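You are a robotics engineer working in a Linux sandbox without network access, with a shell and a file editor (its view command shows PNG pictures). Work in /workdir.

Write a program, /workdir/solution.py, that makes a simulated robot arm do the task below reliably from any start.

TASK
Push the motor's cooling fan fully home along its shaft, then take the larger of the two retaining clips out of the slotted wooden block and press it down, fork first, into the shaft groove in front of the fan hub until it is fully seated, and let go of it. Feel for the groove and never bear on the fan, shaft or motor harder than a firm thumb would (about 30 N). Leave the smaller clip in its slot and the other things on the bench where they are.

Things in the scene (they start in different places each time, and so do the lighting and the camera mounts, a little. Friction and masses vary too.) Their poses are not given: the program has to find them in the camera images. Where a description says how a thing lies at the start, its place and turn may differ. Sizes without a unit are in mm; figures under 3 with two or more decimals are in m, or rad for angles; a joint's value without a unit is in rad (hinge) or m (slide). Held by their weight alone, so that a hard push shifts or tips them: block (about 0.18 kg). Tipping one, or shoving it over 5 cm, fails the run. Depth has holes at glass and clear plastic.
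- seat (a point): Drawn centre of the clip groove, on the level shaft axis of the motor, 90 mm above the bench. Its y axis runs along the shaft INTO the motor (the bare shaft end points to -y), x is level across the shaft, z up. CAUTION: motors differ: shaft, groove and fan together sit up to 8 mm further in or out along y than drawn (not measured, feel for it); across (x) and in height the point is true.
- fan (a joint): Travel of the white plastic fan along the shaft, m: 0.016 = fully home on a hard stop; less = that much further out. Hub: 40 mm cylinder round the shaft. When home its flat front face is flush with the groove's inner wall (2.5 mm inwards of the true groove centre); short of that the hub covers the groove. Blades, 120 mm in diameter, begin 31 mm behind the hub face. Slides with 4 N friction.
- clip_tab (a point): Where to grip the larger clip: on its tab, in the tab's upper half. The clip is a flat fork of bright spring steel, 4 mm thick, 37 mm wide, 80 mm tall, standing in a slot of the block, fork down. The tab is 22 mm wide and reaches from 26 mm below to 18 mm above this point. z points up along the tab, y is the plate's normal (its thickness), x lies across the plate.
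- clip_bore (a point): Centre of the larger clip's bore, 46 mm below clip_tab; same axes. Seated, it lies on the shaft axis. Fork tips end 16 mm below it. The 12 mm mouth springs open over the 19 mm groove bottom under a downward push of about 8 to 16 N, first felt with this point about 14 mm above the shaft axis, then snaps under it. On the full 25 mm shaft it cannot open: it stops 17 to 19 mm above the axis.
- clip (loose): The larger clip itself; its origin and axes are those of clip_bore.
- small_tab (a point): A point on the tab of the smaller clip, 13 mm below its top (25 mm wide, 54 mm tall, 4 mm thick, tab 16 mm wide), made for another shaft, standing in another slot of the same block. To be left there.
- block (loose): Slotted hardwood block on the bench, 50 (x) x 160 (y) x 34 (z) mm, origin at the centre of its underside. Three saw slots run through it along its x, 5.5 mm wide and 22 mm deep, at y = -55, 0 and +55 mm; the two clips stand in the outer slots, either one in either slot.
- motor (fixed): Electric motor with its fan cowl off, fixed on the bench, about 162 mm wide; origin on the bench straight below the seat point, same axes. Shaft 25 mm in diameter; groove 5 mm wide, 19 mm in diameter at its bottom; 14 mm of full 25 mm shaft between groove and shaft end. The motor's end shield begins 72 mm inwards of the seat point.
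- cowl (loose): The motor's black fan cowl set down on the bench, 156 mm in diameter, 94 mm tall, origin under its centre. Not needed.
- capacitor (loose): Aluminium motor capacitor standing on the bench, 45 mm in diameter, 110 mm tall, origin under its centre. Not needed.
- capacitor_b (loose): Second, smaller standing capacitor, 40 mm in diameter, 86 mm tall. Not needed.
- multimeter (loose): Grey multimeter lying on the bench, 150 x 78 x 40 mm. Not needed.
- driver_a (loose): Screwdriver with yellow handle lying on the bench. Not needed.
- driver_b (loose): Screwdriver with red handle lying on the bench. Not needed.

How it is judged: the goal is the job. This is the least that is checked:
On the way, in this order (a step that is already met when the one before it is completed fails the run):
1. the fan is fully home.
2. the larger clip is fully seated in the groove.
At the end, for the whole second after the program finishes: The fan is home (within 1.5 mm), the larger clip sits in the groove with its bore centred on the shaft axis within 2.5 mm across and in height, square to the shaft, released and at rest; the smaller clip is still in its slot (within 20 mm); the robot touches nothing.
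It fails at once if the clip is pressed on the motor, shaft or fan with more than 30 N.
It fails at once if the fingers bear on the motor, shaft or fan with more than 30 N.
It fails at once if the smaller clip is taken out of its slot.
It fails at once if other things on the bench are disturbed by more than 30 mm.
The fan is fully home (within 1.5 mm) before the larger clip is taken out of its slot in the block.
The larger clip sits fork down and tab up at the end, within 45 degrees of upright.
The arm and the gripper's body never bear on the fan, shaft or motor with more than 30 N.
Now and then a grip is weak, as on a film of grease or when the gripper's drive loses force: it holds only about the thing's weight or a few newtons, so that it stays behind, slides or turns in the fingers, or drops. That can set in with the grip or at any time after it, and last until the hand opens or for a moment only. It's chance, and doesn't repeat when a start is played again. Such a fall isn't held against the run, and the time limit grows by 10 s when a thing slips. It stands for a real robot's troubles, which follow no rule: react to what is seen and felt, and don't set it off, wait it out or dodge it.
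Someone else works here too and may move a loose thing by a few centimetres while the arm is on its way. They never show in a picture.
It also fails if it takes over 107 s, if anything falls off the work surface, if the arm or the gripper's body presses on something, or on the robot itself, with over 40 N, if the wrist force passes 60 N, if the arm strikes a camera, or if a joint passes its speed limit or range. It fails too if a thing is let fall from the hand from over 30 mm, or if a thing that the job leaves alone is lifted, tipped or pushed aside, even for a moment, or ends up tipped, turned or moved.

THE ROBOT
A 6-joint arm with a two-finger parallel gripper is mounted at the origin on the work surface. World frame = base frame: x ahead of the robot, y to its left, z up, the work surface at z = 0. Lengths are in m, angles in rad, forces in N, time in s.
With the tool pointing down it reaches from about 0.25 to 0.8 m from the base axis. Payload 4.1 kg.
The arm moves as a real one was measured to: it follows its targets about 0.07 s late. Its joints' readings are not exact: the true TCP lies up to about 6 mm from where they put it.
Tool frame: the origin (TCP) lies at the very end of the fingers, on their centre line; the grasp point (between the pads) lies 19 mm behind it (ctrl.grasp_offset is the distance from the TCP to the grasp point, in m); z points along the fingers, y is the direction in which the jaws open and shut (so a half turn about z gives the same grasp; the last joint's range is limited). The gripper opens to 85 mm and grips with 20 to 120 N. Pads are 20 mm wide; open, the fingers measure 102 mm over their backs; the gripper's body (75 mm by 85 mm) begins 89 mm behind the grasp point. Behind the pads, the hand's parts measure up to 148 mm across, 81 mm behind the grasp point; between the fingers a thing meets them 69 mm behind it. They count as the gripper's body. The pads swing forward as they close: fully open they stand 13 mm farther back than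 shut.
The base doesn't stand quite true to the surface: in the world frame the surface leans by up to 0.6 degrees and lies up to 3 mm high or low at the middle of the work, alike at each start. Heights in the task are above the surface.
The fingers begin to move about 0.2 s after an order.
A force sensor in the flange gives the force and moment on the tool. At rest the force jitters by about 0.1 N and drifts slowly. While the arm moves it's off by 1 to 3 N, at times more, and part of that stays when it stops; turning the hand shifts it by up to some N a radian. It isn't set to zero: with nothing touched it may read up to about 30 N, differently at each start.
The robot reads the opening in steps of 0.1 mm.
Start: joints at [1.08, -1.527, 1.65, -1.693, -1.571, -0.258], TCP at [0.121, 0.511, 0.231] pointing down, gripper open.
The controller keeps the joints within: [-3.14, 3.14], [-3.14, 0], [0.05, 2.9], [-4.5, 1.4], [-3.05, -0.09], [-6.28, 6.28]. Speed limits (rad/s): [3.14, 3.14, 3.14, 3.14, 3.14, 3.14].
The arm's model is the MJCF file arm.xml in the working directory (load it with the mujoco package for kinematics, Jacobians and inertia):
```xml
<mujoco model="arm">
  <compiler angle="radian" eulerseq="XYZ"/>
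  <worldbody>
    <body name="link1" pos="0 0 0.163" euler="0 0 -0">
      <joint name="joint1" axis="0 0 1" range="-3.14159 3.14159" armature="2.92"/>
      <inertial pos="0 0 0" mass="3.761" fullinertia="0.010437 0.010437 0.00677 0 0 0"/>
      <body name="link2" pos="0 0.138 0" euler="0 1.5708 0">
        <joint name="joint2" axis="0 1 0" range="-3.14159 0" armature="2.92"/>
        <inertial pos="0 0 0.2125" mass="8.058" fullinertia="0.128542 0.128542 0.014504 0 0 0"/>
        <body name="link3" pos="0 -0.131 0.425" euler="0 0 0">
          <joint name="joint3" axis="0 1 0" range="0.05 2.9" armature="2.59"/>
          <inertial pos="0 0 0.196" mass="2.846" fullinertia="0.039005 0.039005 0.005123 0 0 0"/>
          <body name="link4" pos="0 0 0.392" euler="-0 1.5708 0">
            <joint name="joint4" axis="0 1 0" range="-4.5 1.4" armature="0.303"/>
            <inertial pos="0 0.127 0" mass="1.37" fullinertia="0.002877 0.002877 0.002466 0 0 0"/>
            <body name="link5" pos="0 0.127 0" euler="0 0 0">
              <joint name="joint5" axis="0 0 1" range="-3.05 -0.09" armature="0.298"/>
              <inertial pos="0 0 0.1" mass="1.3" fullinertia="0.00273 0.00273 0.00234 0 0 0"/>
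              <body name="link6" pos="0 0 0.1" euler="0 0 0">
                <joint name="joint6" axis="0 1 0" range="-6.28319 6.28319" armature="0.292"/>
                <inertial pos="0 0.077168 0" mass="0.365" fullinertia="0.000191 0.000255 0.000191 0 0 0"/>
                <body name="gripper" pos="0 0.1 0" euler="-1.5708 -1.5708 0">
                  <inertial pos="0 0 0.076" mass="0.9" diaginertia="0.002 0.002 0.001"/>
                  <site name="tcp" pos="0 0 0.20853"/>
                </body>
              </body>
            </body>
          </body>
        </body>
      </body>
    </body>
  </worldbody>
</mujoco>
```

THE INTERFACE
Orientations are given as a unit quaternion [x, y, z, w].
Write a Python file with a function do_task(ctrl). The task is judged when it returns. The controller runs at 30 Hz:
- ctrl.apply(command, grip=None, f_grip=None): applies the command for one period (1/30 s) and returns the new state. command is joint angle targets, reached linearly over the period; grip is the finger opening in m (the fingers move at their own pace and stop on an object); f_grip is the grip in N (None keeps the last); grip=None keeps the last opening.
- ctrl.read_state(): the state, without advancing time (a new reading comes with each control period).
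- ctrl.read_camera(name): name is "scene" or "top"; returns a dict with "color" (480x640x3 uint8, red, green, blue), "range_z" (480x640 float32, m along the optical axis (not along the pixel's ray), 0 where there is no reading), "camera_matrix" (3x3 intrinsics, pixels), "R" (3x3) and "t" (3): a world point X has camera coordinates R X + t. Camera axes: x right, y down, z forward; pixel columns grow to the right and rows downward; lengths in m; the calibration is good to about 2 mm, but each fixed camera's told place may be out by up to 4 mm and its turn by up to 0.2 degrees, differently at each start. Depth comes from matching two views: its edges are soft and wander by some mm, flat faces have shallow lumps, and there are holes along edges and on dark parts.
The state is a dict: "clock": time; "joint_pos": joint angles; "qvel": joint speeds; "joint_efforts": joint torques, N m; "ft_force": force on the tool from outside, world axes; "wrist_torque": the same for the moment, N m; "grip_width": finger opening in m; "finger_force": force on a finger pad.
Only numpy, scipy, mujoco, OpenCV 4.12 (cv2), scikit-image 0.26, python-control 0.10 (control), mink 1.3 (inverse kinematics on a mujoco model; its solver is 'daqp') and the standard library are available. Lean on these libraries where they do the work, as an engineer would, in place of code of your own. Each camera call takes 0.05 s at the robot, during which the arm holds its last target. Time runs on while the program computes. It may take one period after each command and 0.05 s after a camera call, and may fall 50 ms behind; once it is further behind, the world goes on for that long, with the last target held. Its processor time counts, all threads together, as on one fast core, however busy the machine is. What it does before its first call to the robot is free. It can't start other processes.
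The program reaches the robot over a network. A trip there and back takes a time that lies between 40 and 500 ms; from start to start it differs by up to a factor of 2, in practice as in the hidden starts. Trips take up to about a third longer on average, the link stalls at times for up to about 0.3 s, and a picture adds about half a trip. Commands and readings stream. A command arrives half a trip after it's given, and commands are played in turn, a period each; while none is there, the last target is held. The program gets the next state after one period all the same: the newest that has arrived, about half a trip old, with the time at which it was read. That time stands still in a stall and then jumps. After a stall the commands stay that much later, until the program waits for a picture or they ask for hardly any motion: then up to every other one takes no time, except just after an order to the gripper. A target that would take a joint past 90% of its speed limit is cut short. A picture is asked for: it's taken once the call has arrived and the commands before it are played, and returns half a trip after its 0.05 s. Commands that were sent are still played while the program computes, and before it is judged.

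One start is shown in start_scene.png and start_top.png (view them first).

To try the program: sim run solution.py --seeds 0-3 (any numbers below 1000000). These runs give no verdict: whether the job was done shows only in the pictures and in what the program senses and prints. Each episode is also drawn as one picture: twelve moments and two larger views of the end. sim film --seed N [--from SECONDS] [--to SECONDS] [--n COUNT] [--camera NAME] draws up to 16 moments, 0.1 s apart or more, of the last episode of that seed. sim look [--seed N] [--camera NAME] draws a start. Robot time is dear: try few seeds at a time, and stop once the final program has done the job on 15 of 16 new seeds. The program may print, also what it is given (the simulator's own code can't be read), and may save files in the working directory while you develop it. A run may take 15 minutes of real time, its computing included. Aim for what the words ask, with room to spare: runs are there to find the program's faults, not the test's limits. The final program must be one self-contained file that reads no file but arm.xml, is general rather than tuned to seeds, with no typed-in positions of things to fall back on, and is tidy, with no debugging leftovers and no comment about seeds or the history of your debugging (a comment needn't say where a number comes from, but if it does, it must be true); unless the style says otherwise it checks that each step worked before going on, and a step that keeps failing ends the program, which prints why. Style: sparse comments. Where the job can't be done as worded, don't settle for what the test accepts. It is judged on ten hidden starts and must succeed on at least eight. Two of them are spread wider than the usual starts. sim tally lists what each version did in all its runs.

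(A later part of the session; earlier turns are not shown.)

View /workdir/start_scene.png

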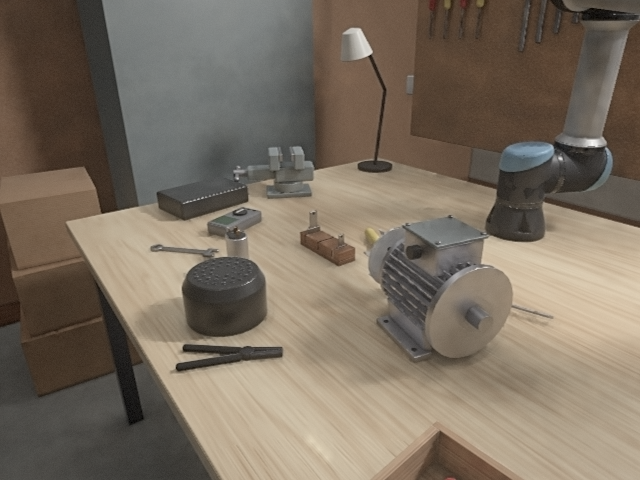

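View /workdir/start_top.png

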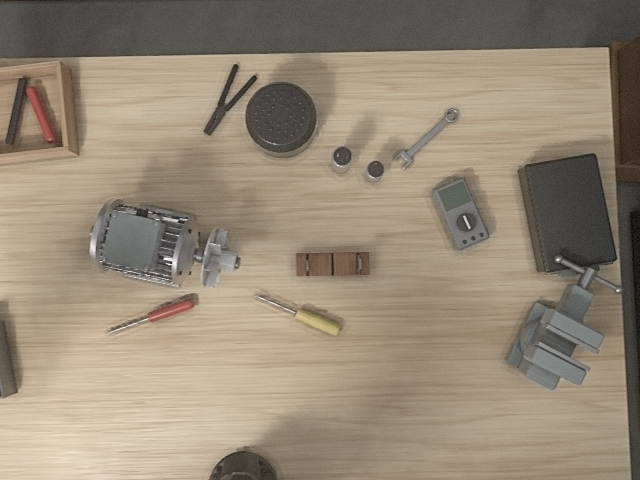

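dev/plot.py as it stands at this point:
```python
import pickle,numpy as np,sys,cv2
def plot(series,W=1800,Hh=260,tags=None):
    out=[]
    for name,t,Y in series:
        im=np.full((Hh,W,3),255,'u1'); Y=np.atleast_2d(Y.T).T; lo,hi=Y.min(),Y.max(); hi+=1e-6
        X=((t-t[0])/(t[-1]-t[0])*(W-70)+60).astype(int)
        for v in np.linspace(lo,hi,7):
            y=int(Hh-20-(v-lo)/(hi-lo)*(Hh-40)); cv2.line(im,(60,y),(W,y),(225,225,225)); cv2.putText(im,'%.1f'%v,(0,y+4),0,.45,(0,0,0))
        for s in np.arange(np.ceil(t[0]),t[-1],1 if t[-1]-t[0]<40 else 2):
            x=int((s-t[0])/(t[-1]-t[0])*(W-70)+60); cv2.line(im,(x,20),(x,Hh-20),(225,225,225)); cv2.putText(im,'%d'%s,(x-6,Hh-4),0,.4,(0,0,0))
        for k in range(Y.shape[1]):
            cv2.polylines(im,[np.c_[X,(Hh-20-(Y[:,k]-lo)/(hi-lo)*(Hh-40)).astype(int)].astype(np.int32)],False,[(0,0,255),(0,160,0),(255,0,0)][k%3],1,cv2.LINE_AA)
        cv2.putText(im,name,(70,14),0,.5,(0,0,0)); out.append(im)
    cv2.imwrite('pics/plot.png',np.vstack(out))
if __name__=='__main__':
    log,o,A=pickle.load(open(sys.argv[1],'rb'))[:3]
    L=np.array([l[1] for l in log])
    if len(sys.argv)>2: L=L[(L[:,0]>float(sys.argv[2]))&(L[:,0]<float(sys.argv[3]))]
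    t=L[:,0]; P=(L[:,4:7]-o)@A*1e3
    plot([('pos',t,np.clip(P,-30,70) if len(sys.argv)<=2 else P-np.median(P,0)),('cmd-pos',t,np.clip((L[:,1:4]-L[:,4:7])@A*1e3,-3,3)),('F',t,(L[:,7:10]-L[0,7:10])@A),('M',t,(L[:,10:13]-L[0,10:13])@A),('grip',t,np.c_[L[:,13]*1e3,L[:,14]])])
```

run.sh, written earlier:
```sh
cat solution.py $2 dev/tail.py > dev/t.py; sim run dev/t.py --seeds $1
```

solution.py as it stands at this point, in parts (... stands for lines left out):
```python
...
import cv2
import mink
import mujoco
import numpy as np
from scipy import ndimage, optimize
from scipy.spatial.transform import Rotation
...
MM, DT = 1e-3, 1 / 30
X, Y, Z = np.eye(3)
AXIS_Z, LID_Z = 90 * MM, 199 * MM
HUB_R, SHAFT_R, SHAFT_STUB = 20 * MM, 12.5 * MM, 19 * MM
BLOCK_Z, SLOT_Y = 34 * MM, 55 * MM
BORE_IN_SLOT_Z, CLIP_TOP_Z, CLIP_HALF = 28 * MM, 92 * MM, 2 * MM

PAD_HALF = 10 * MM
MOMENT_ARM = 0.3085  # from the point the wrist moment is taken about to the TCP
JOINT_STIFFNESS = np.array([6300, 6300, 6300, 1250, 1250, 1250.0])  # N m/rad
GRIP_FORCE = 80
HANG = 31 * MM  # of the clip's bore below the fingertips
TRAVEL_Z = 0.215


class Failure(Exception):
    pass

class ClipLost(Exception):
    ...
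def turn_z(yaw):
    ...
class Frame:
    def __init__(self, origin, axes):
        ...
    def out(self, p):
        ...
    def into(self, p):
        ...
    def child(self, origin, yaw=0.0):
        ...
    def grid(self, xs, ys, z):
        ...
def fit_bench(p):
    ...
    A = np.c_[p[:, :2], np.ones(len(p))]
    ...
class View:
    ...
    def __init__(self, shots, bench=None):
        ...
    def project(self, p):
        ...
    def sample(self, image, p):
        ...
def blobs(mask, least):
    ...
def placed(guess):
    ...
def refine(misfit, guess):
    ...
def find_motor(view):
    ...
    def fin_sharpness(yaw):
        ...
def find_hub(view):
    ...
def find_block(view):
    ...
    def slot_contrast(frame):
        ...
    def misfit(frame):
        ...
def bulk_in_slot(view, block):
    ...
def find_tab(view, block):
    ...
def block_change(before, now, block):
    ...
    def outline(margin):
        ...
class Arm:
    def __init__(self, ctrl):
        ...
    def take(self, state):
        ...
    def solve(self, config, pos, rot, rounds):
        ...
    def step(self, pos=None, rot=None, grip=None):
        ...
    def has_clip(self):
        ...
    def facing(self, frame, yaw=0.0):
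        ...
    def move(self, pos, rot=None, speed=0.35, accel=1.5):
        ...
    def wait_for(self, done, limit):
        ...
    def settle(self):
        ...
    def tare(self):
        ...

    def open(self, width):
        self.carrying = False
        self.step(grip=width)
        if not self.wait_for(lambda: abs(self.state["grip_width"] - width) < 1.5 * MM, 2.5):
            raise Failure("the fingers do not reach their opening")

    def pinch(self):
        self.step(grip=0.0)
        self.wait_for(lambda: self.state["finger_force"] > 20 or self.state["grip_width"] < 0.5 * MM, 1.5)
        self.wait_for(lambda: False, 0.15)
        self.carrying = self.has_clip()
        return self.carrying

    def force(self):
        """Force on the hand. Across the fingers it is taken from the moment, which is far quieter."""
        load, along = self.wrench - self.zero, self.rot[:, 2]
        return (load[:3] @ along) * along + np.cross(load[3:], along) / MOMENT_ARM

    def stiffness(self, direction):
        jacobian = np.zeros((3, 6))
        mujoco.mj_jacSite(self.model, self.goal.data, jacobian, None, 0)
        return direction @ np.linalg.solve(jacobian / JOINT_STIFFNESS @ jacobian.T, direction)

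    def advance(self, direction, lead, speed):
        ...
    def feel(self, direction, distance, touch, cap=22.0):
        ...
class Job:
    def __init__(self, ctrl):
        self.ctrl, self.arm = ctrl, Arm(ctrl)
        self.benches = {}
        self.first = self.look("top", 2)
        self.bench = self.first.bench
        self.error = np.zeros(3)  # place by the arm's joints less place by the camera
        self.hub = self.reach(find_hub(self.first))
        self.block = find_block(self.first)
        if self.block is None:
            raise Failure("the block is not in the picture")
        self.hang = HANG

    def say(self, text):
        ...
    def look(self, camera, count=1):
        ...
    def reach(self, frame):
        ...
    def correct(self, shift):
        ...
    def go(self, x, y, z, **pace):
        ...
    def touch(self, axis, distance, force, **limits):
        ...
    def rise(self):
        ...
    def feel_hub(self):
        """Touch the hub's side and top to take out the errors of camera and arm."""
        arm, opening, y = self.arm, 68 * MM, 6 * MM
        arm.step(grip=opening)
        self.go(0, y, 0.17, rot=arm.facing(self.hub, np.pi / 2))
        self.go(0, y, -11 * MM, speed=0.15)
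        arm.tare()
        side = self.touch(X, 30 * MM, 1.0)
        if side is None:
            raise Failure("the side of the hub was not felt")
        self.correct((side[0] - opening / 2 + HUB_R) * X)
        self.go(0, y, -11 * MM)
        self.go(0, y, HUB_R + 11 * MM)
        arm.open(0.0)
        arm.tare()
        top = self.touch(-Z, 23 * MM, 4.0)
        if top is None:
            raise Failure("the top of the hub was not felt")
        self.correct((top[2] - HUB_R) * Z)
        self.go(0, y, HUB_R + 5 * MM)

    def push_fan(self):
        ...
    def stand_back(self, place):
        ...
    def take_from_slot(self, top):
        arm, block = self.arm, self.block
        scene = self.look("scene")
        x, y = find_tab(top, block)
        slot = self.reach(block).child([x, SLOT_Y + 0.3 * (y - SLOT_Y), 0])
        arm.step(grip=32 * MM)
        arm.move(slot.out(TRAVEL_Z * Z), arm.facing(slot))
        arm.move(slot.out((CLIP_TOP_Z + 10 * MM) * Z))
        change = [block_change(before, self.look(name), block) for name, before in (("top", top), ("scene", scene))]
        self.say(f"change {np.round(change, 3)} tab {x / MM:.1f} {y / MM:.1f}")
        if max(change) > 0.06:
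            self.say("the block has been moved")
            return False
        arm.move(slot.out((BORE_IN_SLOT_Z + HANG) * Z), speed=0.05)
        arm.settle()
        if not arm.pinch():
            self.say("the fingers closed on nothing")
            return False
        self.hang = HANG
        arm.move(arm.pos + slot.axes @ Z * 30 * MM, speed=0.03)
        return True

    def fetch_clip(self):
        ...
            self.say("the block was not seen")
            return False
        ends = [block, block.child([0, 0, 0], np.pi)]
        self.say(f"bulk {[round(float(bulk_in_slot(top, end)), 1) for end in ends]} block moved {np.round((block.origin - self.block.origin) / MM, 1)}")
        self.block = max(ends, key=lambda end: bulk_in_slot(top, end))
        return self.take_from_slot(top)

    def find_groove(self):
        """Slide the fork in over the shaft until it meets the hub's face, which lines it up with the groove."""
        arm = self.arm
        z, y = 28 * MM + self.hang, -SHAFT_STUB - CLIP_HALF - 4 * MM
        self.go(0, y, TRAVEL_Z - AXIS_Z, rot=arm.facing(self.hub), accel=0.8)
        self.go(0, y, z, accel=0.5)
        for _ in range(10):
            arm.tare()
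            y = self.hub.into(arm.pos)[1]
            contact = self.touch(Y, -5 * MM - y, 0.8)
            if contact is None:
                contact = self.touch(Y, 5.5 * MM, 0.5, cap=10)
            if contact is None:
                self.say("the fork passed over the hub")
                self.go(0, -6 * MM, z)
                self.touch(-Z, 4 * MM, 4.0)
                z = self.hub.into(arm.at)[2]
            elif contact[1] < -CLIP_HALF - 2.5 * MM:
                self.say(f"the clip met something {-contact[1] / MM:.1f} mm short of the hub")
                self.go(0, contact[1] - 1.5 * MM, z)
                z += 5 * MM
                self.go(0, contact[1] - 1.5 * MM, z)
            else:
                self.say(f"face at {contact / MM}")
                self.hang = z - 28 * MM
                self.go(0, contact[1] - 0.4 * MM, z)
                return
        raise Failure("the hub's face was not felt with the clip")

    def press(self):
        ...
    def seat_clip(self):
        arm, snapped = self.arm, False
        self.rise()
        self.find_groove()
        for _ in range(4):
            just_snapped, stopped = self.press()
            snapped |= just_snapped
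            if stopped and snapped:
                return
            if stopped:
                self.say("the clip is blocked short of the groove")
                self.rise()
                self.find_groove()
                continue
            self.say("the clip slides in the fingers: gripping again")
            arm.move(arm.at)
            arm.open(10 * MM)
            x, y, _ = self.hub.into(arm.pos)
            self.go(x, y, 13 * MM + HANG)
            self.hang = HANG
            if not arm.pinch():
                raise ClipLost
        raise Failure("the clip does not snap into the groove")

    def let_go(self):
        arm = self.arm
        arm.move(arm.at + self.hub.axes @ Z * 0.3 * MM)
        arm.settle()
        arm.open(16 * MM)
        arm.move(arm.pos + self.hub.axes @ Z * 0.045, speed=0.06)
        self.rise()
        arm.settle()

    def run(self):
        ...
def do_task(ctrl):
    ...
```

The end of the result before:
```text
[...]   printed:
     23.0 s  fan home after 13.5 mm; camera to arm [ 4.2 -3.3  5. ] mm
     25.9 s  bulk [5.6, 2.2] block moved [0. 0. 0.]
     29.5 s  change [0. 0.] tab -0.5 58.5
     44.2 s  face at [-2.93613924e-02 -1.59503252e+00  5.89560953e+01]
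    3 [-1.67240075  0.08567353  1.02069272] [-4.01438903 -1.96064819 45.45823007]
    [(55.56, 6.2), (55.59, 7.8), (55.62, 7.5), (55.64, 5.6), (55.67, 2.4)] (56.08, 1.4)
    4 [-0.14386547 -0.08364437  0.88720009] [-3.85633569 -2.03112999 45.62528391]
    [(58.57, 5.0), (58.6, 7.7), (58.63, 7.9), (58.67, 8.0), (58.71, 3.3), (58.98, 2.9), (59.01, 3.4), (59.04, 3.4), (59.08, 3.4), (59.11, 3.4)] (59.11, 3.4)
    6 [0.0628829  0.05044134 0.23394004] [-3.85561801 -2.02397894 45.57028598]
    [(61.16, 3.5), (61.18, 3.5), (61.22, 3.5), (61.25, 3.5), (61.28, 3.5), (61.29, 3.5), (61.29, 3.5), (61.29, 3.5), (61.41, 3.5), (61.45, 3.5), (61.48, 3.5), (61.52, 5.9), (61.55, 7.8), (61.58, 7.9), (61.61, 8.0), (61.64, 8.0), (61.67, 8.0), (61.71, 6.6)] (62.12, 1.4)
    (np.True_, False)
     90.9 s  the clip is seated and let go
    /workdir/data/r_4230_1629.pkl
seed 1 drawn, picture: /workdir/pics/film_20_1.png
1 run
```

```bash
cd /workdir; python - <<'E'
import pickle,numpy as np,cv2
log,o,A,pics=pickle.load(open('data/r_4230_1629.pkl','rb'))
r=[]
for n,t,c in pics[-3:]:
    x=c['camera_matrix']@(c['R']@(o+[0,0,.03])+c['t']);u,v=(x[:2]/x[2]).astype(int)
    r.append(cv2.resize(c['color'][v-35:v+35,u-30:u+30,::-1],None,fx=9,fy=9,interpolation=cv2.INTER_CUBIC))
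cv2.imwrite('pics/z.png',np.hstack(r))
E
python dev/plot.py data/r_4230_1629.pkl 45 72
```

View /workdir/pics/z.png

View /workdir/pics/plot.png

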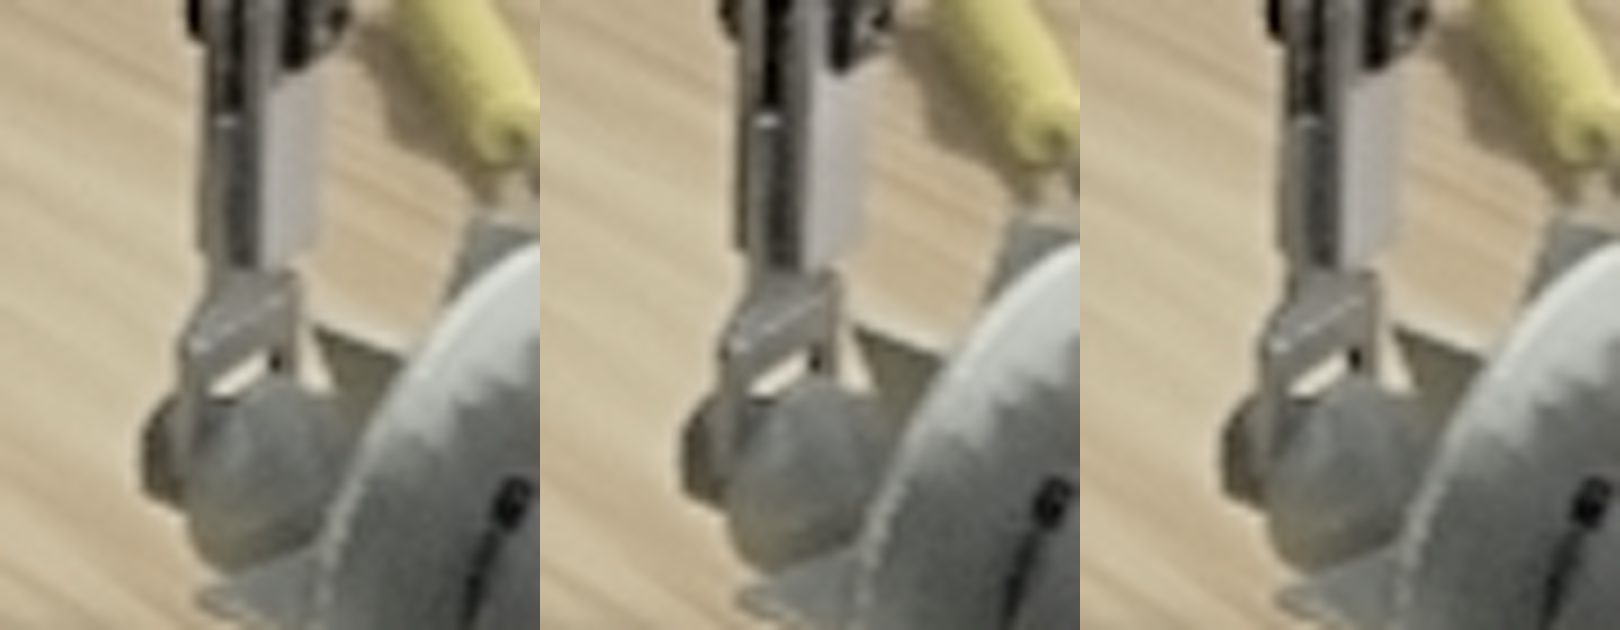

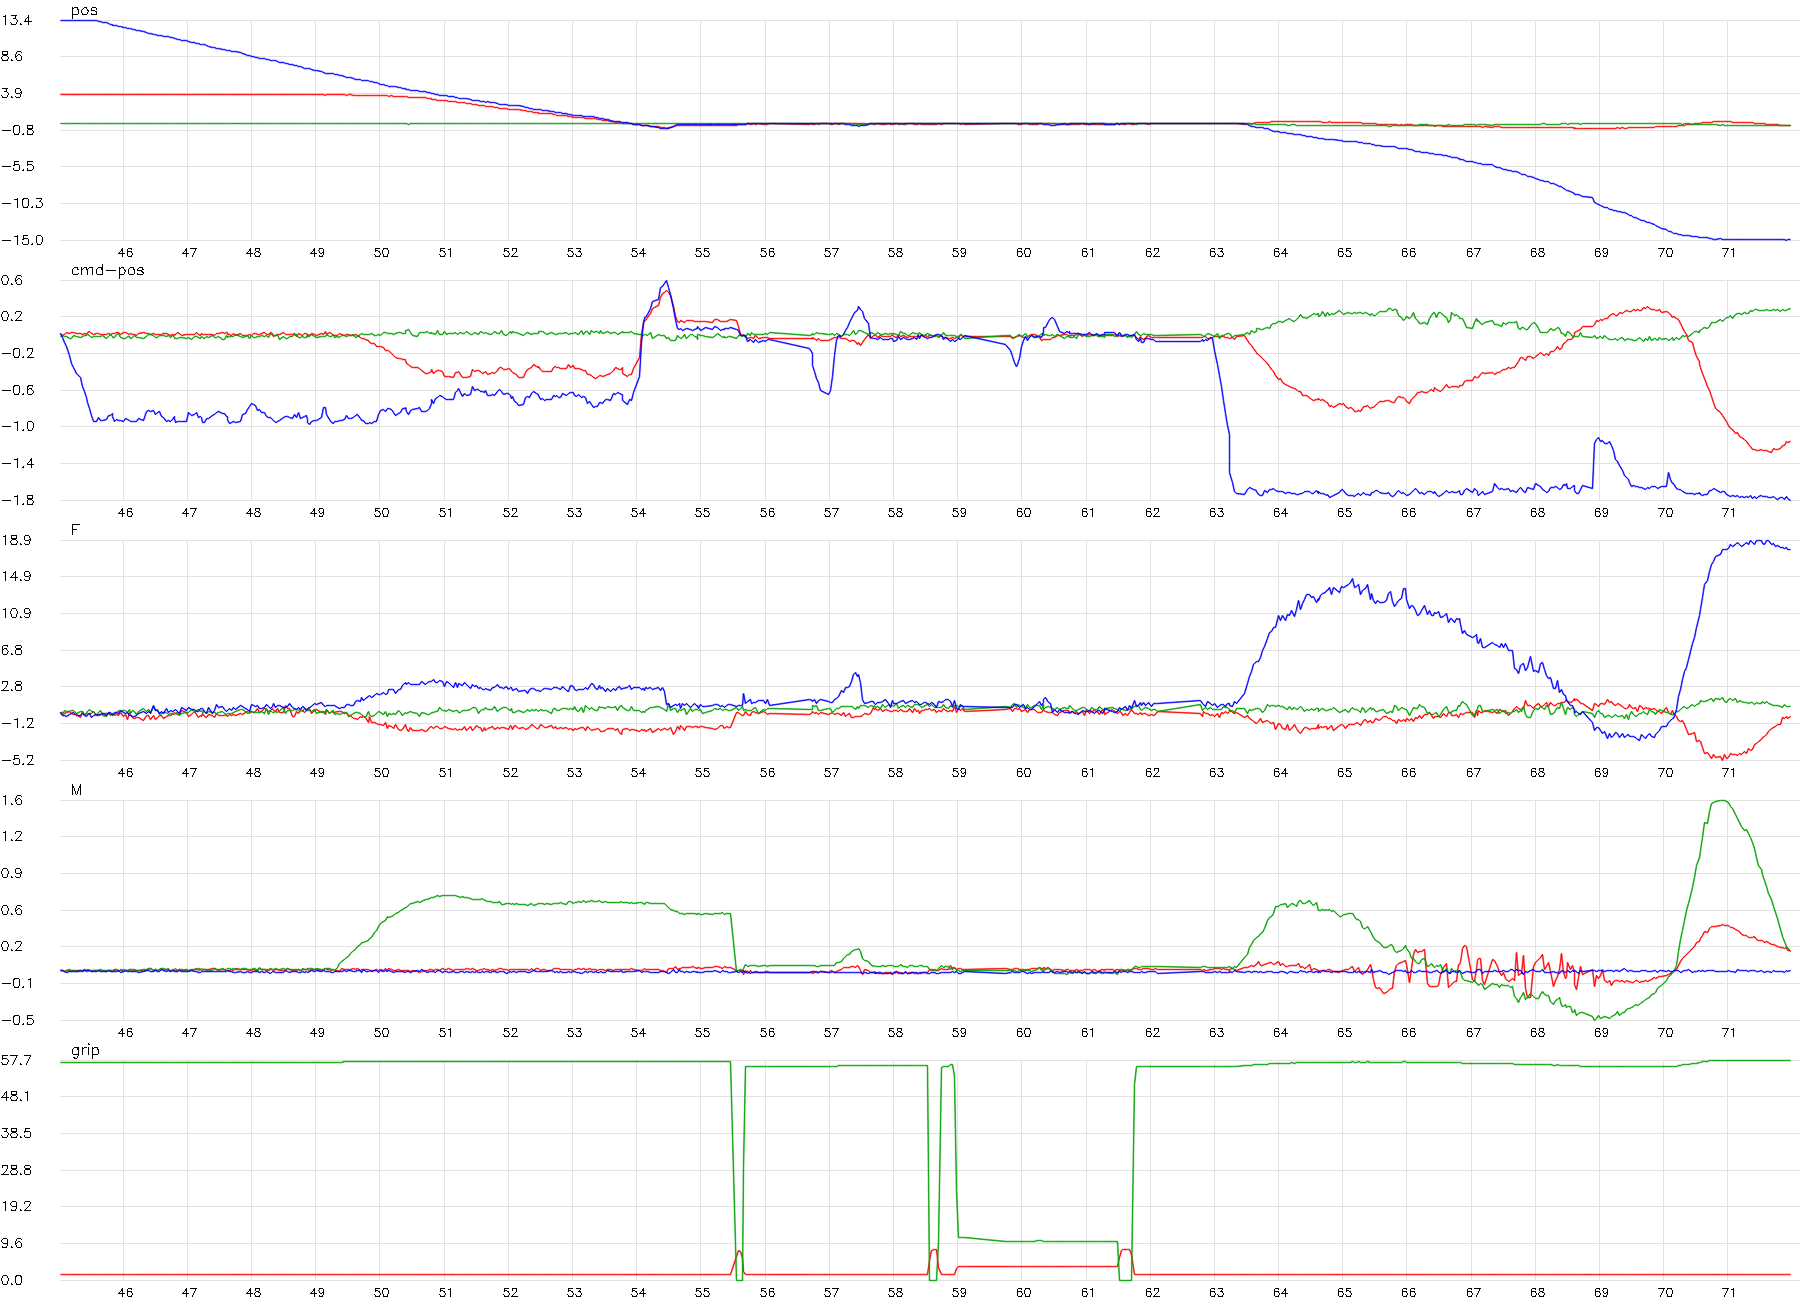

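```bash
cd /workdir; python - <<'E'
s=open('solution.py').read()
def rep(a,b,new):
    global s
    i=s.index(a); j=s.index(b,i); s=s[:i]+new+s[j:]
s=s.replace("HANG = 31 * MM  # of the clip's bore below the fingertips","HANG = 33 * MM  # of the clip's bore below the fingertips\nMOUTH_Z = 14 * MM  # of the bore over the shaft axis, with the fork resting in the groove")
rep("    def pinch(self):","    def force(self):",'''    def pause(self, seconds):
        for _ in range(round(seconds / DT)):
            self.step()

    def pinch(self):
        self.step(grip=0.0)
        self.wait_for(lambda: self.state["grip_width"] < 5 * MM, 1.5)
        self.pause(0.2)
        self.carrying = self.has_clip()
        return self.carrying

    def regrip(self):
        """Open and shut again, too briefly for a clip standing on the shaft to topple."""
        self.carrying = False
        self.step(grip=8 * MM)
        self.pause(0.1)
        self.step(grip=0.0)
        self.wait_for(lambda: self.state["grip_width"] > 5 * MM, 1.2)
        return self.pinch()

    def grip_is_weak(self):
        return self.state["finger_force"] < 0.4 * GRIP_FORCE

''')
rep("    def stiffness(self","# The job",'''    def compliance(self):
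        jacobian = np.zeros((3, 6))
        mujoco.mj_jacSite(self.model, self.goal.data, jacobian, None, 0)
        return jacobian / JOINT_STIFFNESS @ jacobian.T

    def advance(self, direction, cap, speed):
        """Length of a step such that the commands still under way could not raise the force past cap."""
        force, compliance = self.force(), self.compliance()
        under_way = (self.pos - self.at + compliance @ force) @ direction
        room = (cap + force @ direction) / (direction @ np.linalg.solve(compliance, direction))
        return np.clip(0.5 * (room - under_way), 0, speed * DT)

    def feel(self, direction, distance, touch, cap=22.0):
        """Creep until the force against the motion passes touch. Gives the place of contact, or None."""
        end = self.pos + distance * direction
        for _ in range(round(20 / DT)):
            if -self.force() @ direction > touch:
                return self.at
            if (end - self.at) @ direction < 0:
                return None
            self.step(self.pos + self.advance(direction, cap, 0.008) * direction)
        raise Failure("the arm does not follow its commands")


''')
s=s.replace('''        if self.block is None:
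            raise Failure("the block is not in the picture")
        self.hang = HANG
''','''        if self.block is None:
            raise Failure("the block is not in the picture")
        self.block = max(self.block, self.block.child([0, 0, 0], np.pi), key=lambda end: bulk_in_slot(self.first, end))
        self.hang = HANG
''')
rep("        arm.move(slot.out((BORE_IN_SLOT_Z + HANG)","    def find_groove",'''        for _ in range(4):
            arm.move(slot.out((BORE_IN_SLOT_Z + HANG) * Z), speed=0.05)
            arm.settle()
            if not (arm.regrip() if arm.carrying else arm.pinch()):
                self.say("the fingers closed on nothing")
                return False
            arm.move(slot.out((BORE_IN_SLOT_Z + HANG + 12 * MM) * Z), speed=0.025)
            if not arm.grip_is_weak():
                break
            self.say("the grip is weak: gripping again in the slot")
        self.hang = HANG
        arm.move(arm.pos + slot.axes @ Z * 16 * MM, speed=0.03)
        return True

    def fetch_clip(self):
        self.stand_back(self.block.origin)
        top = self.look("top", 2)
        block = find_block(top)
        if block is None:
            self.say("the block was not seen")
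            return False
        block = block.child([0, 0, 0], np.pi * (block.axes[:, 1] @ self.block.axes[:, 1] < 0))
        self.say(f"bulk {bulk_in_slot(top, block):.1f} block moved {np.round((block.origin - self.block.origin) / MM, 1)}")
        self.block = block
        return self.take_from_slot(top)

''')
rep("    def find_groove","    def let_go",'''    def find_groove(self, x):
        """Slide the fork in over the shaft until it meets the hub's face, which lines it up with the groove."""
        arm, clear = self.arm, 28.5 * MM
        z = clear + self.hang
        self.go(x, -SHAFT_STUB - CLIP_HALF - 4 * MM, z, accel=0.5)
        for _ in range(12):
            arm.tare()
            contact = self.touch(Y, -7 * MM - self.hub.into(arm.pos)[1], 0.8)
            if contact is None:
                contact = self.touch(Y, 0.5 * MM - self.hub.into(arm.pos)[1], 0.5, cap=11)
            if contact is None:
                self.say("the fork passed over the hub")
                self.go(x, -8 * MM, z)
                self.touch(-Z, 3 * MM, 4.0)
                z = self.hub.into(arm.pos)[2]
                self.hang = z - clear
            elif contact[1] < -CLIP_HALF - 2.5 * MM:
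                self.say("the clip hangs low and met the end of the shaft")
                self.go(x, contact[1] - 1.5 * MM, z)
                self.hang = z - clear
                z += 4 * MM
                self.go(x, contact[1] - 1.5 * MM, z)
            else:
                self.say(f"face at {np.round(contact / MM, 2)}")
                self.go(x, contact[1] - 0.4 * MM, z)
                arm.tare()
                return
        raise Failure("the hub's face was not felt with the clip")

    def press(self):
        """Press down, giving way sideways. Tells whether the fork snapped, and whether it then met a stop."""
        arm, axes = self.arm, self.hub.axes
        down = -axes @ Z
        peak, push, snapped = 0.0, 0.0, False
        for _ in range(round(25 / DT)):
            force, z = arm.force() @ axes, self.hub.into(arm.at)[2]
            bore = z - self.hang
            push += 0.4 * (force[2] - push)
            peak = max(peak, push)
            snapped |= peak > 6 and push < 1.5 and bore < 8 * MM
            if push > 18.5:
                self.say(f"stop at {np.round(self.hub.into(arm.at) / MM, 1)} snapped {snapped} {np.round(force, 1)}")
                return snapped, True
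            weak = arm.grip_is_weak() and bore < MOUTH_Z - 1 * MM
            sliding = MOUTH_Z - 5 * MM < bore < MOUTH_Z - 3 * MM and push < 4.5
            if weak or sliding or bore < -4 * MM or z < HUB_R + 2.5 * MM:
                return snapped, False
            give = np.clip(force * [0.45, 0.08, 0], -2, 2) * MM * DT
            speed = (0.006 if bore > 22 * MM else 0.004) * np.clip(1.3 - abs(force[0]) / 4, 0.15, 1)
            arm.step(arm.pos + axes @ give + down * arm.advance(down, 24.0, speed))
        raise Failure("pressing the clip makes no headway")

    def grip_afresh(self):
        """Take a new hold on a clip that stands in the groove."""
        arm = self.arm
        arm.move(arm.at)
        x, y, z = self.hub.into(arm.at)
        bore = z - self.hang
        if bore > MOUTH_Z - 5 * MM:
            bore = MOUTH_Z
        if z - bore > HUB_R + 5 * MM and bore == MOUTH_Z:
            held = arm.regrip()
        else:
            arm.carrying = False
            arm.step(grip=8 * MM)
            arm.pause(0.17)
            z += 9 * MM
            self.go(x, y, z, accel=2.5)
            held = arm.pinch()
        if not held:
            raise ClipLost
        self.hang = z - MOUTH_Z if bore == MOUTH_Z else None

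    def seat_clip(self):
        arm, snapped, sideways = self.arm, False, [5 * MM, -5 * MM]
        self.rise()
        self.go(0, -SHAFT_STUB - 6 * MM, TRAVEL_Z - AXIS_Z, rot=arm.facing(self.hub), accel=0.8)
        self.find_groove(0.0)
        for _ in range(7):
            just_snapped, stopped = self.press()
            snapped |= just_snapped
            if stopped and snapped:
                return
            if not stopped:
                self.say("the clip slides in the fingers: gripping again")
                self.grip_afresh()
            elif sideways:
                self.say("the clip is blocked short of the groove")
                x, y, _ = self.hub.into(arm.at)
                self.go(x, y, self.hang + 32 * MM)
                self.find_groove(sideways.pop(0))
            else:
                break
        raise Failure("the clip does not snap into the groove")

''')
open('solution.py','w').write(s)
E
```

```bash
cd /workdir; python - <<'E'
s=open('solution.py').read()
def rep(a,b,new):
    global s
    i=s.index(a); j=s.index(b,i); s=s[:i]+new+s[j:]
rep("    def regrip(self):","    def grip_is_weak",'''    def regrip(self, pos):
        """Open, shift to pos and shut again, too briefly for a clip standing on the shaft to topple."""
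        self.carrying = False
        self.step(grip=8 * MM)
        self.pause(0.13)
        self.step(grip=0.0)
        self.move(pos, accel=3.0)
        self.wait_for(lambda: self.state["grip_width"] > 5 * MM, 1.2)
        return self.pinch()

''')
s=s.replace("arm.regrip() if arm.carrying","arm.regrip(arm.pos) if arm.carrying")
rep("    def press(self)","    def let_go",'''    def press(self):
        """Press down, giving way sideways. Tells whether the fork sprang open, and whether it met a stop."""
        arm, axes = self.arm, self.hub.axes
        down = -axes @ Z
        push, sprung = 0.0, False
        for _ in range(round(25 / DT)):
            force, z = arm.force() @ axes, self.hub.into(arm.at)[2]
            bore = z - self.hang
            push += 0.4 * (force[2] - push)
            sprung |= push > 6 and bore < MOUTH_Z - 1 * MM
            if push > 18.5:
                self.say(f"stop at {np.round(self.hub.into(arm.at) / MM, 1)} sprung {sprung} {np.round(force, 1)}")
                return sprung, True
            weak = arm.grip_is_weak() and bore < MOUTH_Z - 1 * MM
            sliding = MOUTH_Z - 5 * MM < bore < MOUTH_Z - 3 * MM and push < 4.5
            if weak or sliding or bore < -4 * MM or z < HUB_R + 2.5 * MM:
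                return sprung, False
            give = np.clip(force * [0.45, 0.08, 0], -2, 2) * MM * DT
            speed = (0.006 if bore > 22 * MM else 0.004) * np.clip(1.3 - abs(force[0]) / 4, 0.15, 1)
            arm.step(arm.pos + axes @ give + down * arm.advance(down, 24.0, speed))
        raise Failure("pressing the clip makes no headway")

    def grip_afresh(self):
        """Take a new hold on a clip that stands in the groove, making up for how far it slid."""
        arm = self.arm
        x, y, z = self.hub.into(arm.pos)
        z += np.clip(HANG + MOUTH_Z - z, 0, 12 * MM)
        if not arm.regrip(self.hub.out([x, y, z])):
            raise ClipLost
        self.hang = z - MOUTH_Z

    def seat_clip(self):
        arm, sprung, sideways = self.arm, False, [5 * MM, -5 * MM]
        self.rise()
        self.go(0, -SHAFT_STUB - 6 * MM, TRAVEL_Z - AXIS_Z, rot=arm.facing(self.hub), accel=0.8)
        self.find_groove(0.0)
        for _ in range(7):
            just_sprung, stopped = self.press()
            sprung |= just_sprung
            if stopped and sprung:
                return
            if not stopped:
                self.say("the clip slides in the fingers: gripping again")
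                self.grip_afresh()
            elif sideways:
                self.say("the clip is blocked short of the groove")
                x, y, _ = self.hub.into(arm.at)
                self.go(x, y, self.hang + 32 * MM)
                self.find_groove(sideways.pop(0))
            else:
                break
        raise Failure("the clip does not snap into the groove")

''')
open('solution.py','w').write(s)
E
sh dev/run.sh 4-11
```

```text
seed 4: ran (54.72 s, 0.1 s of it while the program computed)
  peaks (forces smoothed over 0.04 s; joint_speed as a share of its limit): {'wrist_N': 19.22, 'joint_speed': 0.64}
  printed:
     19.3 s  fan home after 13.8 mm; camera to arm [ 1.3 -0.7  5.4] mm
     21.6 s  bulk 9.7 block moved [ 0.1 -0.   0. ]
     24.8 s  change [0.01 0.  ] tab -2.5 58.5
     36.9 s  face at [-1.000e-02 -1.780e+00  6.147e+01]
     50.7 s  stop at [-2.5 -2.3 31.8] sprung True [-0.8 -0.1 18.9]
     53.1 s  the clip is seated and let go
    /workdir/data/r_4282_1757.pkl
seed 5: ran (59.59 s, 0.09 s of it while the program computed)
  peaks (forces smoothed over 0.04 s; joint_speed as a share of its limit): {'wrist_N': 20.63, 'joint_speed': 0.62}
  printed:
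     21.2 s  fan home after 13.7 mm; camera to arm [0.5 3.1 6.7] mm
     23.9 s  bulk 10.4 block moved [-0.3  0.1  0. ]
     27.4 s  change [0. 0.] tab -3.5 58.0
     40.8 s  face at [-4.000e-02 -1.560e+00  6.143e+01]
     53.9 s  stop at [-2.3 -2.  32.1] sprung True [ 1.5  0.2 19.1]
     57.9 s  the clip is seated and let go
    /workdir/data/r_4353_1530.pkl
seed 6: ran (57.65 s, 0.1 s of it while the program computed)
  peaks (forces smoothed over 0.04 s; joint_speed as a share of its limit): {'wrist_N': 19.66, 'joint_speed': 0.62}
  printed:
     21.2 s  fan home after 12.0 mm; camera to arm [3.4 1.8 5.9] mm
     23.6 s  bulk 8.9 block moved [ 0.  -0.1  0. ]
     26.3 s  change [0. 0.] tab -2.5 58.5
     38.8 s  face at [-3.000e-02 -1.860e+00  6.146e+01]
     53.6 s  stop at [-1.7 -2.3 32.5] sprung True [-0.4  1.2 19.4]
     56.1 s  the clip is seated and let go
    /workdir/data/r_4646_1822.pkl
seed 7: ran (55.88 s, 0.09 s of it while the program computed)
  peaks (forces smoothed over 0.04 s; joint_speed as a share of its limit): {'wrist_N': 19.74, 'joint_speed': 0.65}
  printed:
     20.4 s  fan home after 10.3 mm; camera to arm [-0.6  4.1  1.5] mm
     23.2 s  bulk 6.4 block moved [-0. -0.  0.]
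     26.8 s  change [0. 0.] tab -4.0 58.0
     39.5 s  face at [-3.000e-02 -1.750e+00  6.144e+01]
     51.7 s  stop at [-1.7 -2.  32.9] sprung True [-0.7 -0.2 19.1]
     54.3 s  the clip is seated and let go
    /workdir/data/r_4291_1749.pkl
seed 8: ran (64.81 s, 0.09 s of it while the program computed)
  peaks (forces smoothed over 0.04 s; joint_speed as a share of its limit): {'wrist_N': 18.85, 'joint_speed': 0.64}
  printed:
     26.9 s  fan home after 13.6 mm; camera to arm [ 2.7  6.  -0.1] mm
     29.3 s  bulk 5.1 block moved [0.1 0.1 0. ]
     32.5 s  change [0.007 0.   ] tab 0.0 58.0
     45.6 s  face at [-3.000e-02 -1.640e+00  6.145e+01]
     60.5 s  stop at [-1.6 -2.2 32.7] sprung True [-0.   1.5 18.8]
     63.2 s  the clip is seated and let go
    /workdir/data/r_4547_1574.pkl
seed 9: ran (51.88 s, 0.1 s of it while the program computed)
  peaks (forces smoothed over 0.04 s; joint_speed as a share of its limit): {'wrist_N': 19.57, 'joint_speed': 0.64}
  printed:
     17.6 s  fan home after 10.1 mm; camera to arm [-5.2  1.3  5.5] mm
     20.0 s  bulk 7.6 block moved [ 0.1 -0.1  0. ]
     23.7 s  change [0. 0.] tab -1.5 58.0
     35.8 s  face at [-3.000e-02 -1.640e+00  6.145e+01]
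     47.7 s  stop at [-2.8 -2.2 32.5] sprung True [-0.   1.4 19.4]
     50.3 s  the clip is seated and let go
    /workdir/data/r_4352_1672.pkl
seed 10: ran (54.13 s, 0.09 s of it while the program computed)
  peaks (forces smoothed over 0.04 s; joint_speed as a share of its limit): {'wrist_N': 19.55, 'joint_speed': 0.64}
  printed:
     19.7 s  fan home after 15.5 mm; camera to arm [-0.7  1.2  6.3] mm
     22.2 s  bulk 5.7 block moved [-0.3 -0.2  0. ]
     25.7 s  change [0. 0.] tab 0.0 57.5
     38.0 s  face at [-3.000e-02 -1.580e+00  6.141e+01]
     49.6 s  stop at [-3.  -2.  32.7] sprung True [-0.2 -0.2 19. ]
     52.5 s  the clip is seated and let go
    /workdir/data/r_4616_1684.pkl
seed 11: ran (58.78 s, 0.11 s of it while the program computed)
  peaks (forces smoothed over 0.04 s; joint_speed as a share of its limit): {'wrist_N': 19.67, 'joint_speed': 0.63}
  printed:
     23.7 s  fan home after 9.8 mm; camera to arm [5.8 2.  1.6] mm
     25.7 s  bulk 6.4 block moved [0.  0.3 0. ]
     28.8 s  change [0. 0.] tab 4.0 58.5
     40.7 s  face at [-4.000e-02 -1.650e+00  6.145e+01]
     54.8 s  stop at [-1.  -2.2 32.4] sprung True [-0.7  1.2 19. ]
     57.2 s  the clip is seated and let go
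    /workdir/data/r_4316_1738.pkl
seed 4 drawn, picture: /workdir/pics/film_28_4.png
seed 5 drawn, picture: /workdir/pics/film_28_5.png
seed 6 drawn, picture: /workdir/pics/film_28_6.png
seed 7 drawn, picture: /workdir/pics/film_28_7.png
seed 8 drawn, picture: /workdir/pics/film_28_8.png
seed 9 drawn, picture: /workdir/pics/film_28_9.png
seed 10 drawn, picture: /workdir/pics/film_28_10.png
seed 11 drawn, picture: /workdir/pics/film_28_11.png
8 run
```

```bash
cd /workdir; cat > dev/ends.py <<'E'
import cv2,sys,numpy as np
ims=[]
for f in sys.argv[1:]:
    im=cv2.imread(f); c=cv2.resize(im[800:1040,760:1120],None,fx=1.35,fy=1.35,interpolation=cv2.INTER_CUBIC)
    cv2.putText(c,f.split('_')[-1][:-4],(5,20),0,.7,(0,255,255),2); ims.append(c)
while len(ims)%4: ims.append(ims[0]*0)
cv2.imwrite('pics/z.png',np.vstack([np.hstack(ims[i:i+4]) for i in range(0,len(ims),4)]))
E
python dev/ends.py pics/film_28_*.png
```

View /workdir/pics/z.png

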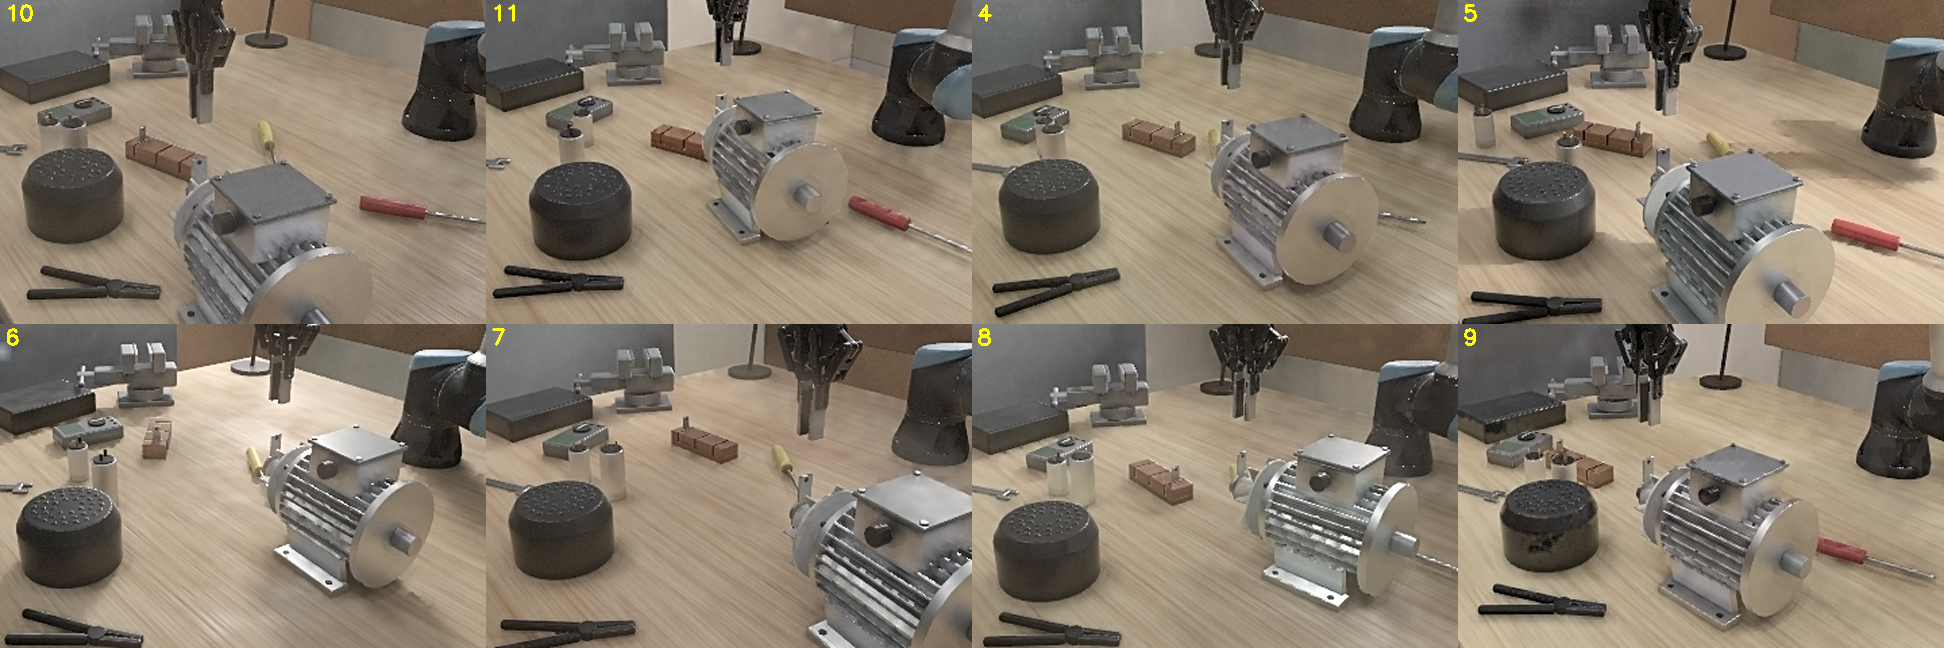

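```bash
cd /workdir; sed -i 's/self.go(0, y, HUB_R + 11 \* MM)/self.go(0, y, HUB_R + 13 * MM)/; s/self.touch(-Z, 23 \* MM, 4.0)/self.touch(-Z, 25 * MM, 4.0)/' solution.py
cat > dev/p3.py <<'E'
import pickle,glob,sys,copy
sys.path.insert(0,'.')
from solution import *
for f in sorted(glob.glob('data/r_*')):
    pics=pickle.load(open(f,'rb'))[3]
    t0=View([pics[2][2],pics[3][2]]);s0=View([pics[4][2]]);t1=View([pics[5][2]],t0.bench);s1=View([pics[6][2]],s0.bench)
    b=find_block(t0); o=[]
    for d in ([0,0],[.015,0],[-.015,0],[0,.015],[0,-.015],[.011,.011],[-.011,-.011]):
        r=[]
        for v0,v1 in ((t0,t1),(s0,s1)):
            b2=b.child([d[0],d[1],0]); sh=v0.project(b2.origin+.03*Z)-v0.project(b.origin+.03*Z)
            w=copy.copy(v0); M=np.float32([[1,0,sh[0]],[0,1,sh[1]]])
            w.tint=cv2.warpAffine(v0.tint,M,(640,480)); w.height=cv2.warpAffine(v0.height.copy(),M,(640,480),flags=cv2.INTER_NEAREST)
            r.append(block_change(w,v1,b2))
        o.append('%.2f/%.2f'%tuple(r))
    print(f[5:],*o)
E
python dev/p3.py; sh dev/run.sh 12-17
```

```text
r_4230_1629.pkl 0.00/0.00 0.70/0.41 0.48/0.41 0.66/0.06 0.25/0.06 0.92/0.19 0.42/0.20
r_4282_1757.pkl 0.01/0.00 0.34/0.12 0.84/0.15 0.15/0.10 0.35/0.10 0.24/0.04 0.72/0.05
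r_4291_1749.pkl 0.00/0.00 0.63/0.20 0.27/0.19 0.03/0.12 0.01/0.12 0.49/0.05 0.28/0.06
r_4316_1738.pkl 0.00/0.00 0.45/0.14 0.69/0.20 0.25/0.09 0.33/0.08 0.34/0.08 0.49/0.07
r_4352_1672.pkl 0.00/0.00 0.37/0.07 0.38/0.09 0.41/0.11 0.41/0.11 0.49/0.06 0.39/0.06
r_4353_1530.pkl 0.00/0.00 0.53/0.08 0.26/0.09 0.01/0.07 0.15/0.07 0.34/0.06 0.27/0.08
r_4381_1490.pkl 0.00/0.00 0.55/0.35 0.47/0.45 0.08/0.05 0.11/0.04 0.37/0.20 0.36/0.20
r_4423_1740.pkl 0.00/0.00 0.00/0.07 0.00/0.07 0.00/0.09 0.00/0.09 0.00/0.07 0.00/0.06
r_4501_1672.pkl 0.00/0.00 0.44/0.22 0.35/0.23 0.02/0.03 0.03/0.01 0.23/0.11 0.21/0.09
r_4547_1574.pkl 0.01/0.00 0.51/0.23 0.50/0.25 0.11/0.09 0.16/0.06 0.30/0.08 0.38/0.07
r_4616_1684.pkl 0.00/0.00 0.65/0.15 0.36/0.17 0.26/0.07 0.15/0.06 0.61/0.06 0.26/0.07
r_4646_1822.pkl 0.00/0.00 0.54/0.42 0.44/0.30 0.00/0.04 0.00/0.03 0.35/0.27 0.23/0.22
seed 12: ran (68.29 s, 0.1 s of it while the program computed)
  peaks (forces smoothed over 0.04 s; joint_speed as a share of its limit): {'wrist_N': 20.23, 'joint_speed': 0.65}
  printed:
     26.3 s  fan home after 14.7 mm; camera to arm [ 1.2 -1.4  2.1] mm
     28.6 s  bulk 7.4 block moved [-0.1 -0.1  0. ]
     32.3 s  change [0.009 0.   ] tab 1.0 57.5
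     45.8 s  face at [-3.000e-02 -1.630e+00  6.145e+01]
     64.0 s  stop at [-2.4 -2.2 31.7] sprung True [-0.2  0.7 19.1]
     66.7 s  the clip is seated and let go
    /workdir/data/r_4468_1545.pkl
seed 13: ran (50.63 s, 0.11 s of it while the program computed)
  peaks (forces smoothed over 0.04 s; joint_speed as a share of its limit): {'wrist_N': 20.09, 'joint_speed': 0.63}
  printed:
     18.6 s  fan home after 9.8 mm; camera to arm [-4.9 -1.3 -1.2] mm
     20.9 s  bulk 7.4 block moved [ 0.1 -0.2  0. ]
     24.1 s  change [0. 0.] tab -0.5 57.5
     35.4 s  face at [-3.000e-02 -1.800e+00  6.148e+01]
     46.6 s  stop at [-0.9 -2.3 31.5] sprung True [-0.5  0.5 19.3]
     49.1 s  the clip is seated and let go
    /workdir/data/r_4677_1670.pkl
seed 14: ran (57.68 s, 0.1 s of it while the program computed)
  peaks (forces smoothed over 0.04 s; joint_speed as a share of its limit): {'wrist_N': 20.12, 'joint_speed': 0.64}
  printed:
     22.1 s  fan home after 12.5 mm; camera to arm [ 3.6 -1.5  1.8] mm
     24.5 s  bulk 6.5 block moved [0.7 0.3 0. ]
     28.1 s  change [0. 0.] tab 2.0 58.0
     40.5 s  face at [-3.000e-02 -1.710e+00  6.145e+01]
     53.5 s  stop at [-0.5 -2.2 32.9] sprung True [-0.1  1.  19.2]
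     56.1 s  the clip is seated and let go
    /workdir/data/r_4577_1685.pkl
seed 15: ran (56.06 s, 0.12 s of it while the program computed)
  peaks (forces smoothed over 0.04 s; joint_speed as a share of its limit): {'wrist_N': 19.95, 'joint_speed': 0.63}
  printed:
     22.8 s  fan home after 15.4 mm; camera to arm [2.7 0.2 0.5] mm
     25.4 s  bulk 8.7 block moved [-0.3 -0.1  0. ]
     28.9 s  change [0. 0.] tab 5.5 57.5
     41.3 s  face at [-4.000e-02 -1.670e+00  6.141e+01]
     51.7 s  stop at [-0.3 -2.2 32.7] sprung True [-0.2  0.  19.5]
     54.5 s  the clip is seated and let go
    /workdir/data/r_4293_1590.pkl
seed 16: ran (67.83 s, 0.11 s of it while the program computed)
  peaks (forces smoothed over 0.04 s; joint_speed as a share of its limit): {'wrist_N': 20.81, 'joint_speed': 0.64}
  printed:
     25.3 s  fan home after 16.2 mm; camera to arm [ 4.2  3.2 10.3] mm
     28.1 s  bulk 10.4 block moved [-0.9 -0.1  0. ]
     32.1 s  change [0. 0.] tab -2.5 58.0
     47.1 s  face at [-4.000e-02 -1.970e+00  6.145e+01]
     63.1 s  stop at [-4.2 -2.4 33.9] sprung True [ 1.   0.2 19.1]
     66.1 s  the clip is seated and let go
    /workdir/data/r_4361_1906.pkl
seed 17: ran (59.26 s, 0.09 s of it while the program computed)
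  peaks (forces smoothed over 0.04 s; joint_speed as a share of its limit): {'wrist_N': 18.36, 'joint_speed': 0.65}
  printed:
     21.9 s  fan home after 13.7 mm; camera to arm [ 6.5 -1.8  5.9] mm
     24.2 s  bulk 7.2 block moved [ 0.  -0.1  0. ]
     27.4 s  change [0. 0.] tab -5.0 58.0
     30.9 s  the grip is weak: gripping again in the slot
     41.4 s  face at [-3.000e-02 -1.610e+00  6.145e+01]
     47.0 s  the clip slides in the fingers: gripping again
     54.7 s  stop at [ 1.3 -2.2 32. ] sprung True [-5.1  1.5 18.9]
     57.6 s  the clip is seated and let go
    /workdir/data/r_4628_1518.pkl
seed 12 drawn, picture: /workdir/pics/film_34_12.png
seed 13 drawn, picture: /workdir/pics/film_34_13.png
seed 14 drawn, picture: /workdir/pics/film_34_14.png
seed 15 drawn, picture: /workdir/pics/film_34_15.png
seed 16 drawn, picture: /workdir/pics/film_34_16.png
seed 17 drawn, picture: /workdir/pics/film_34_17.png
6 run
```

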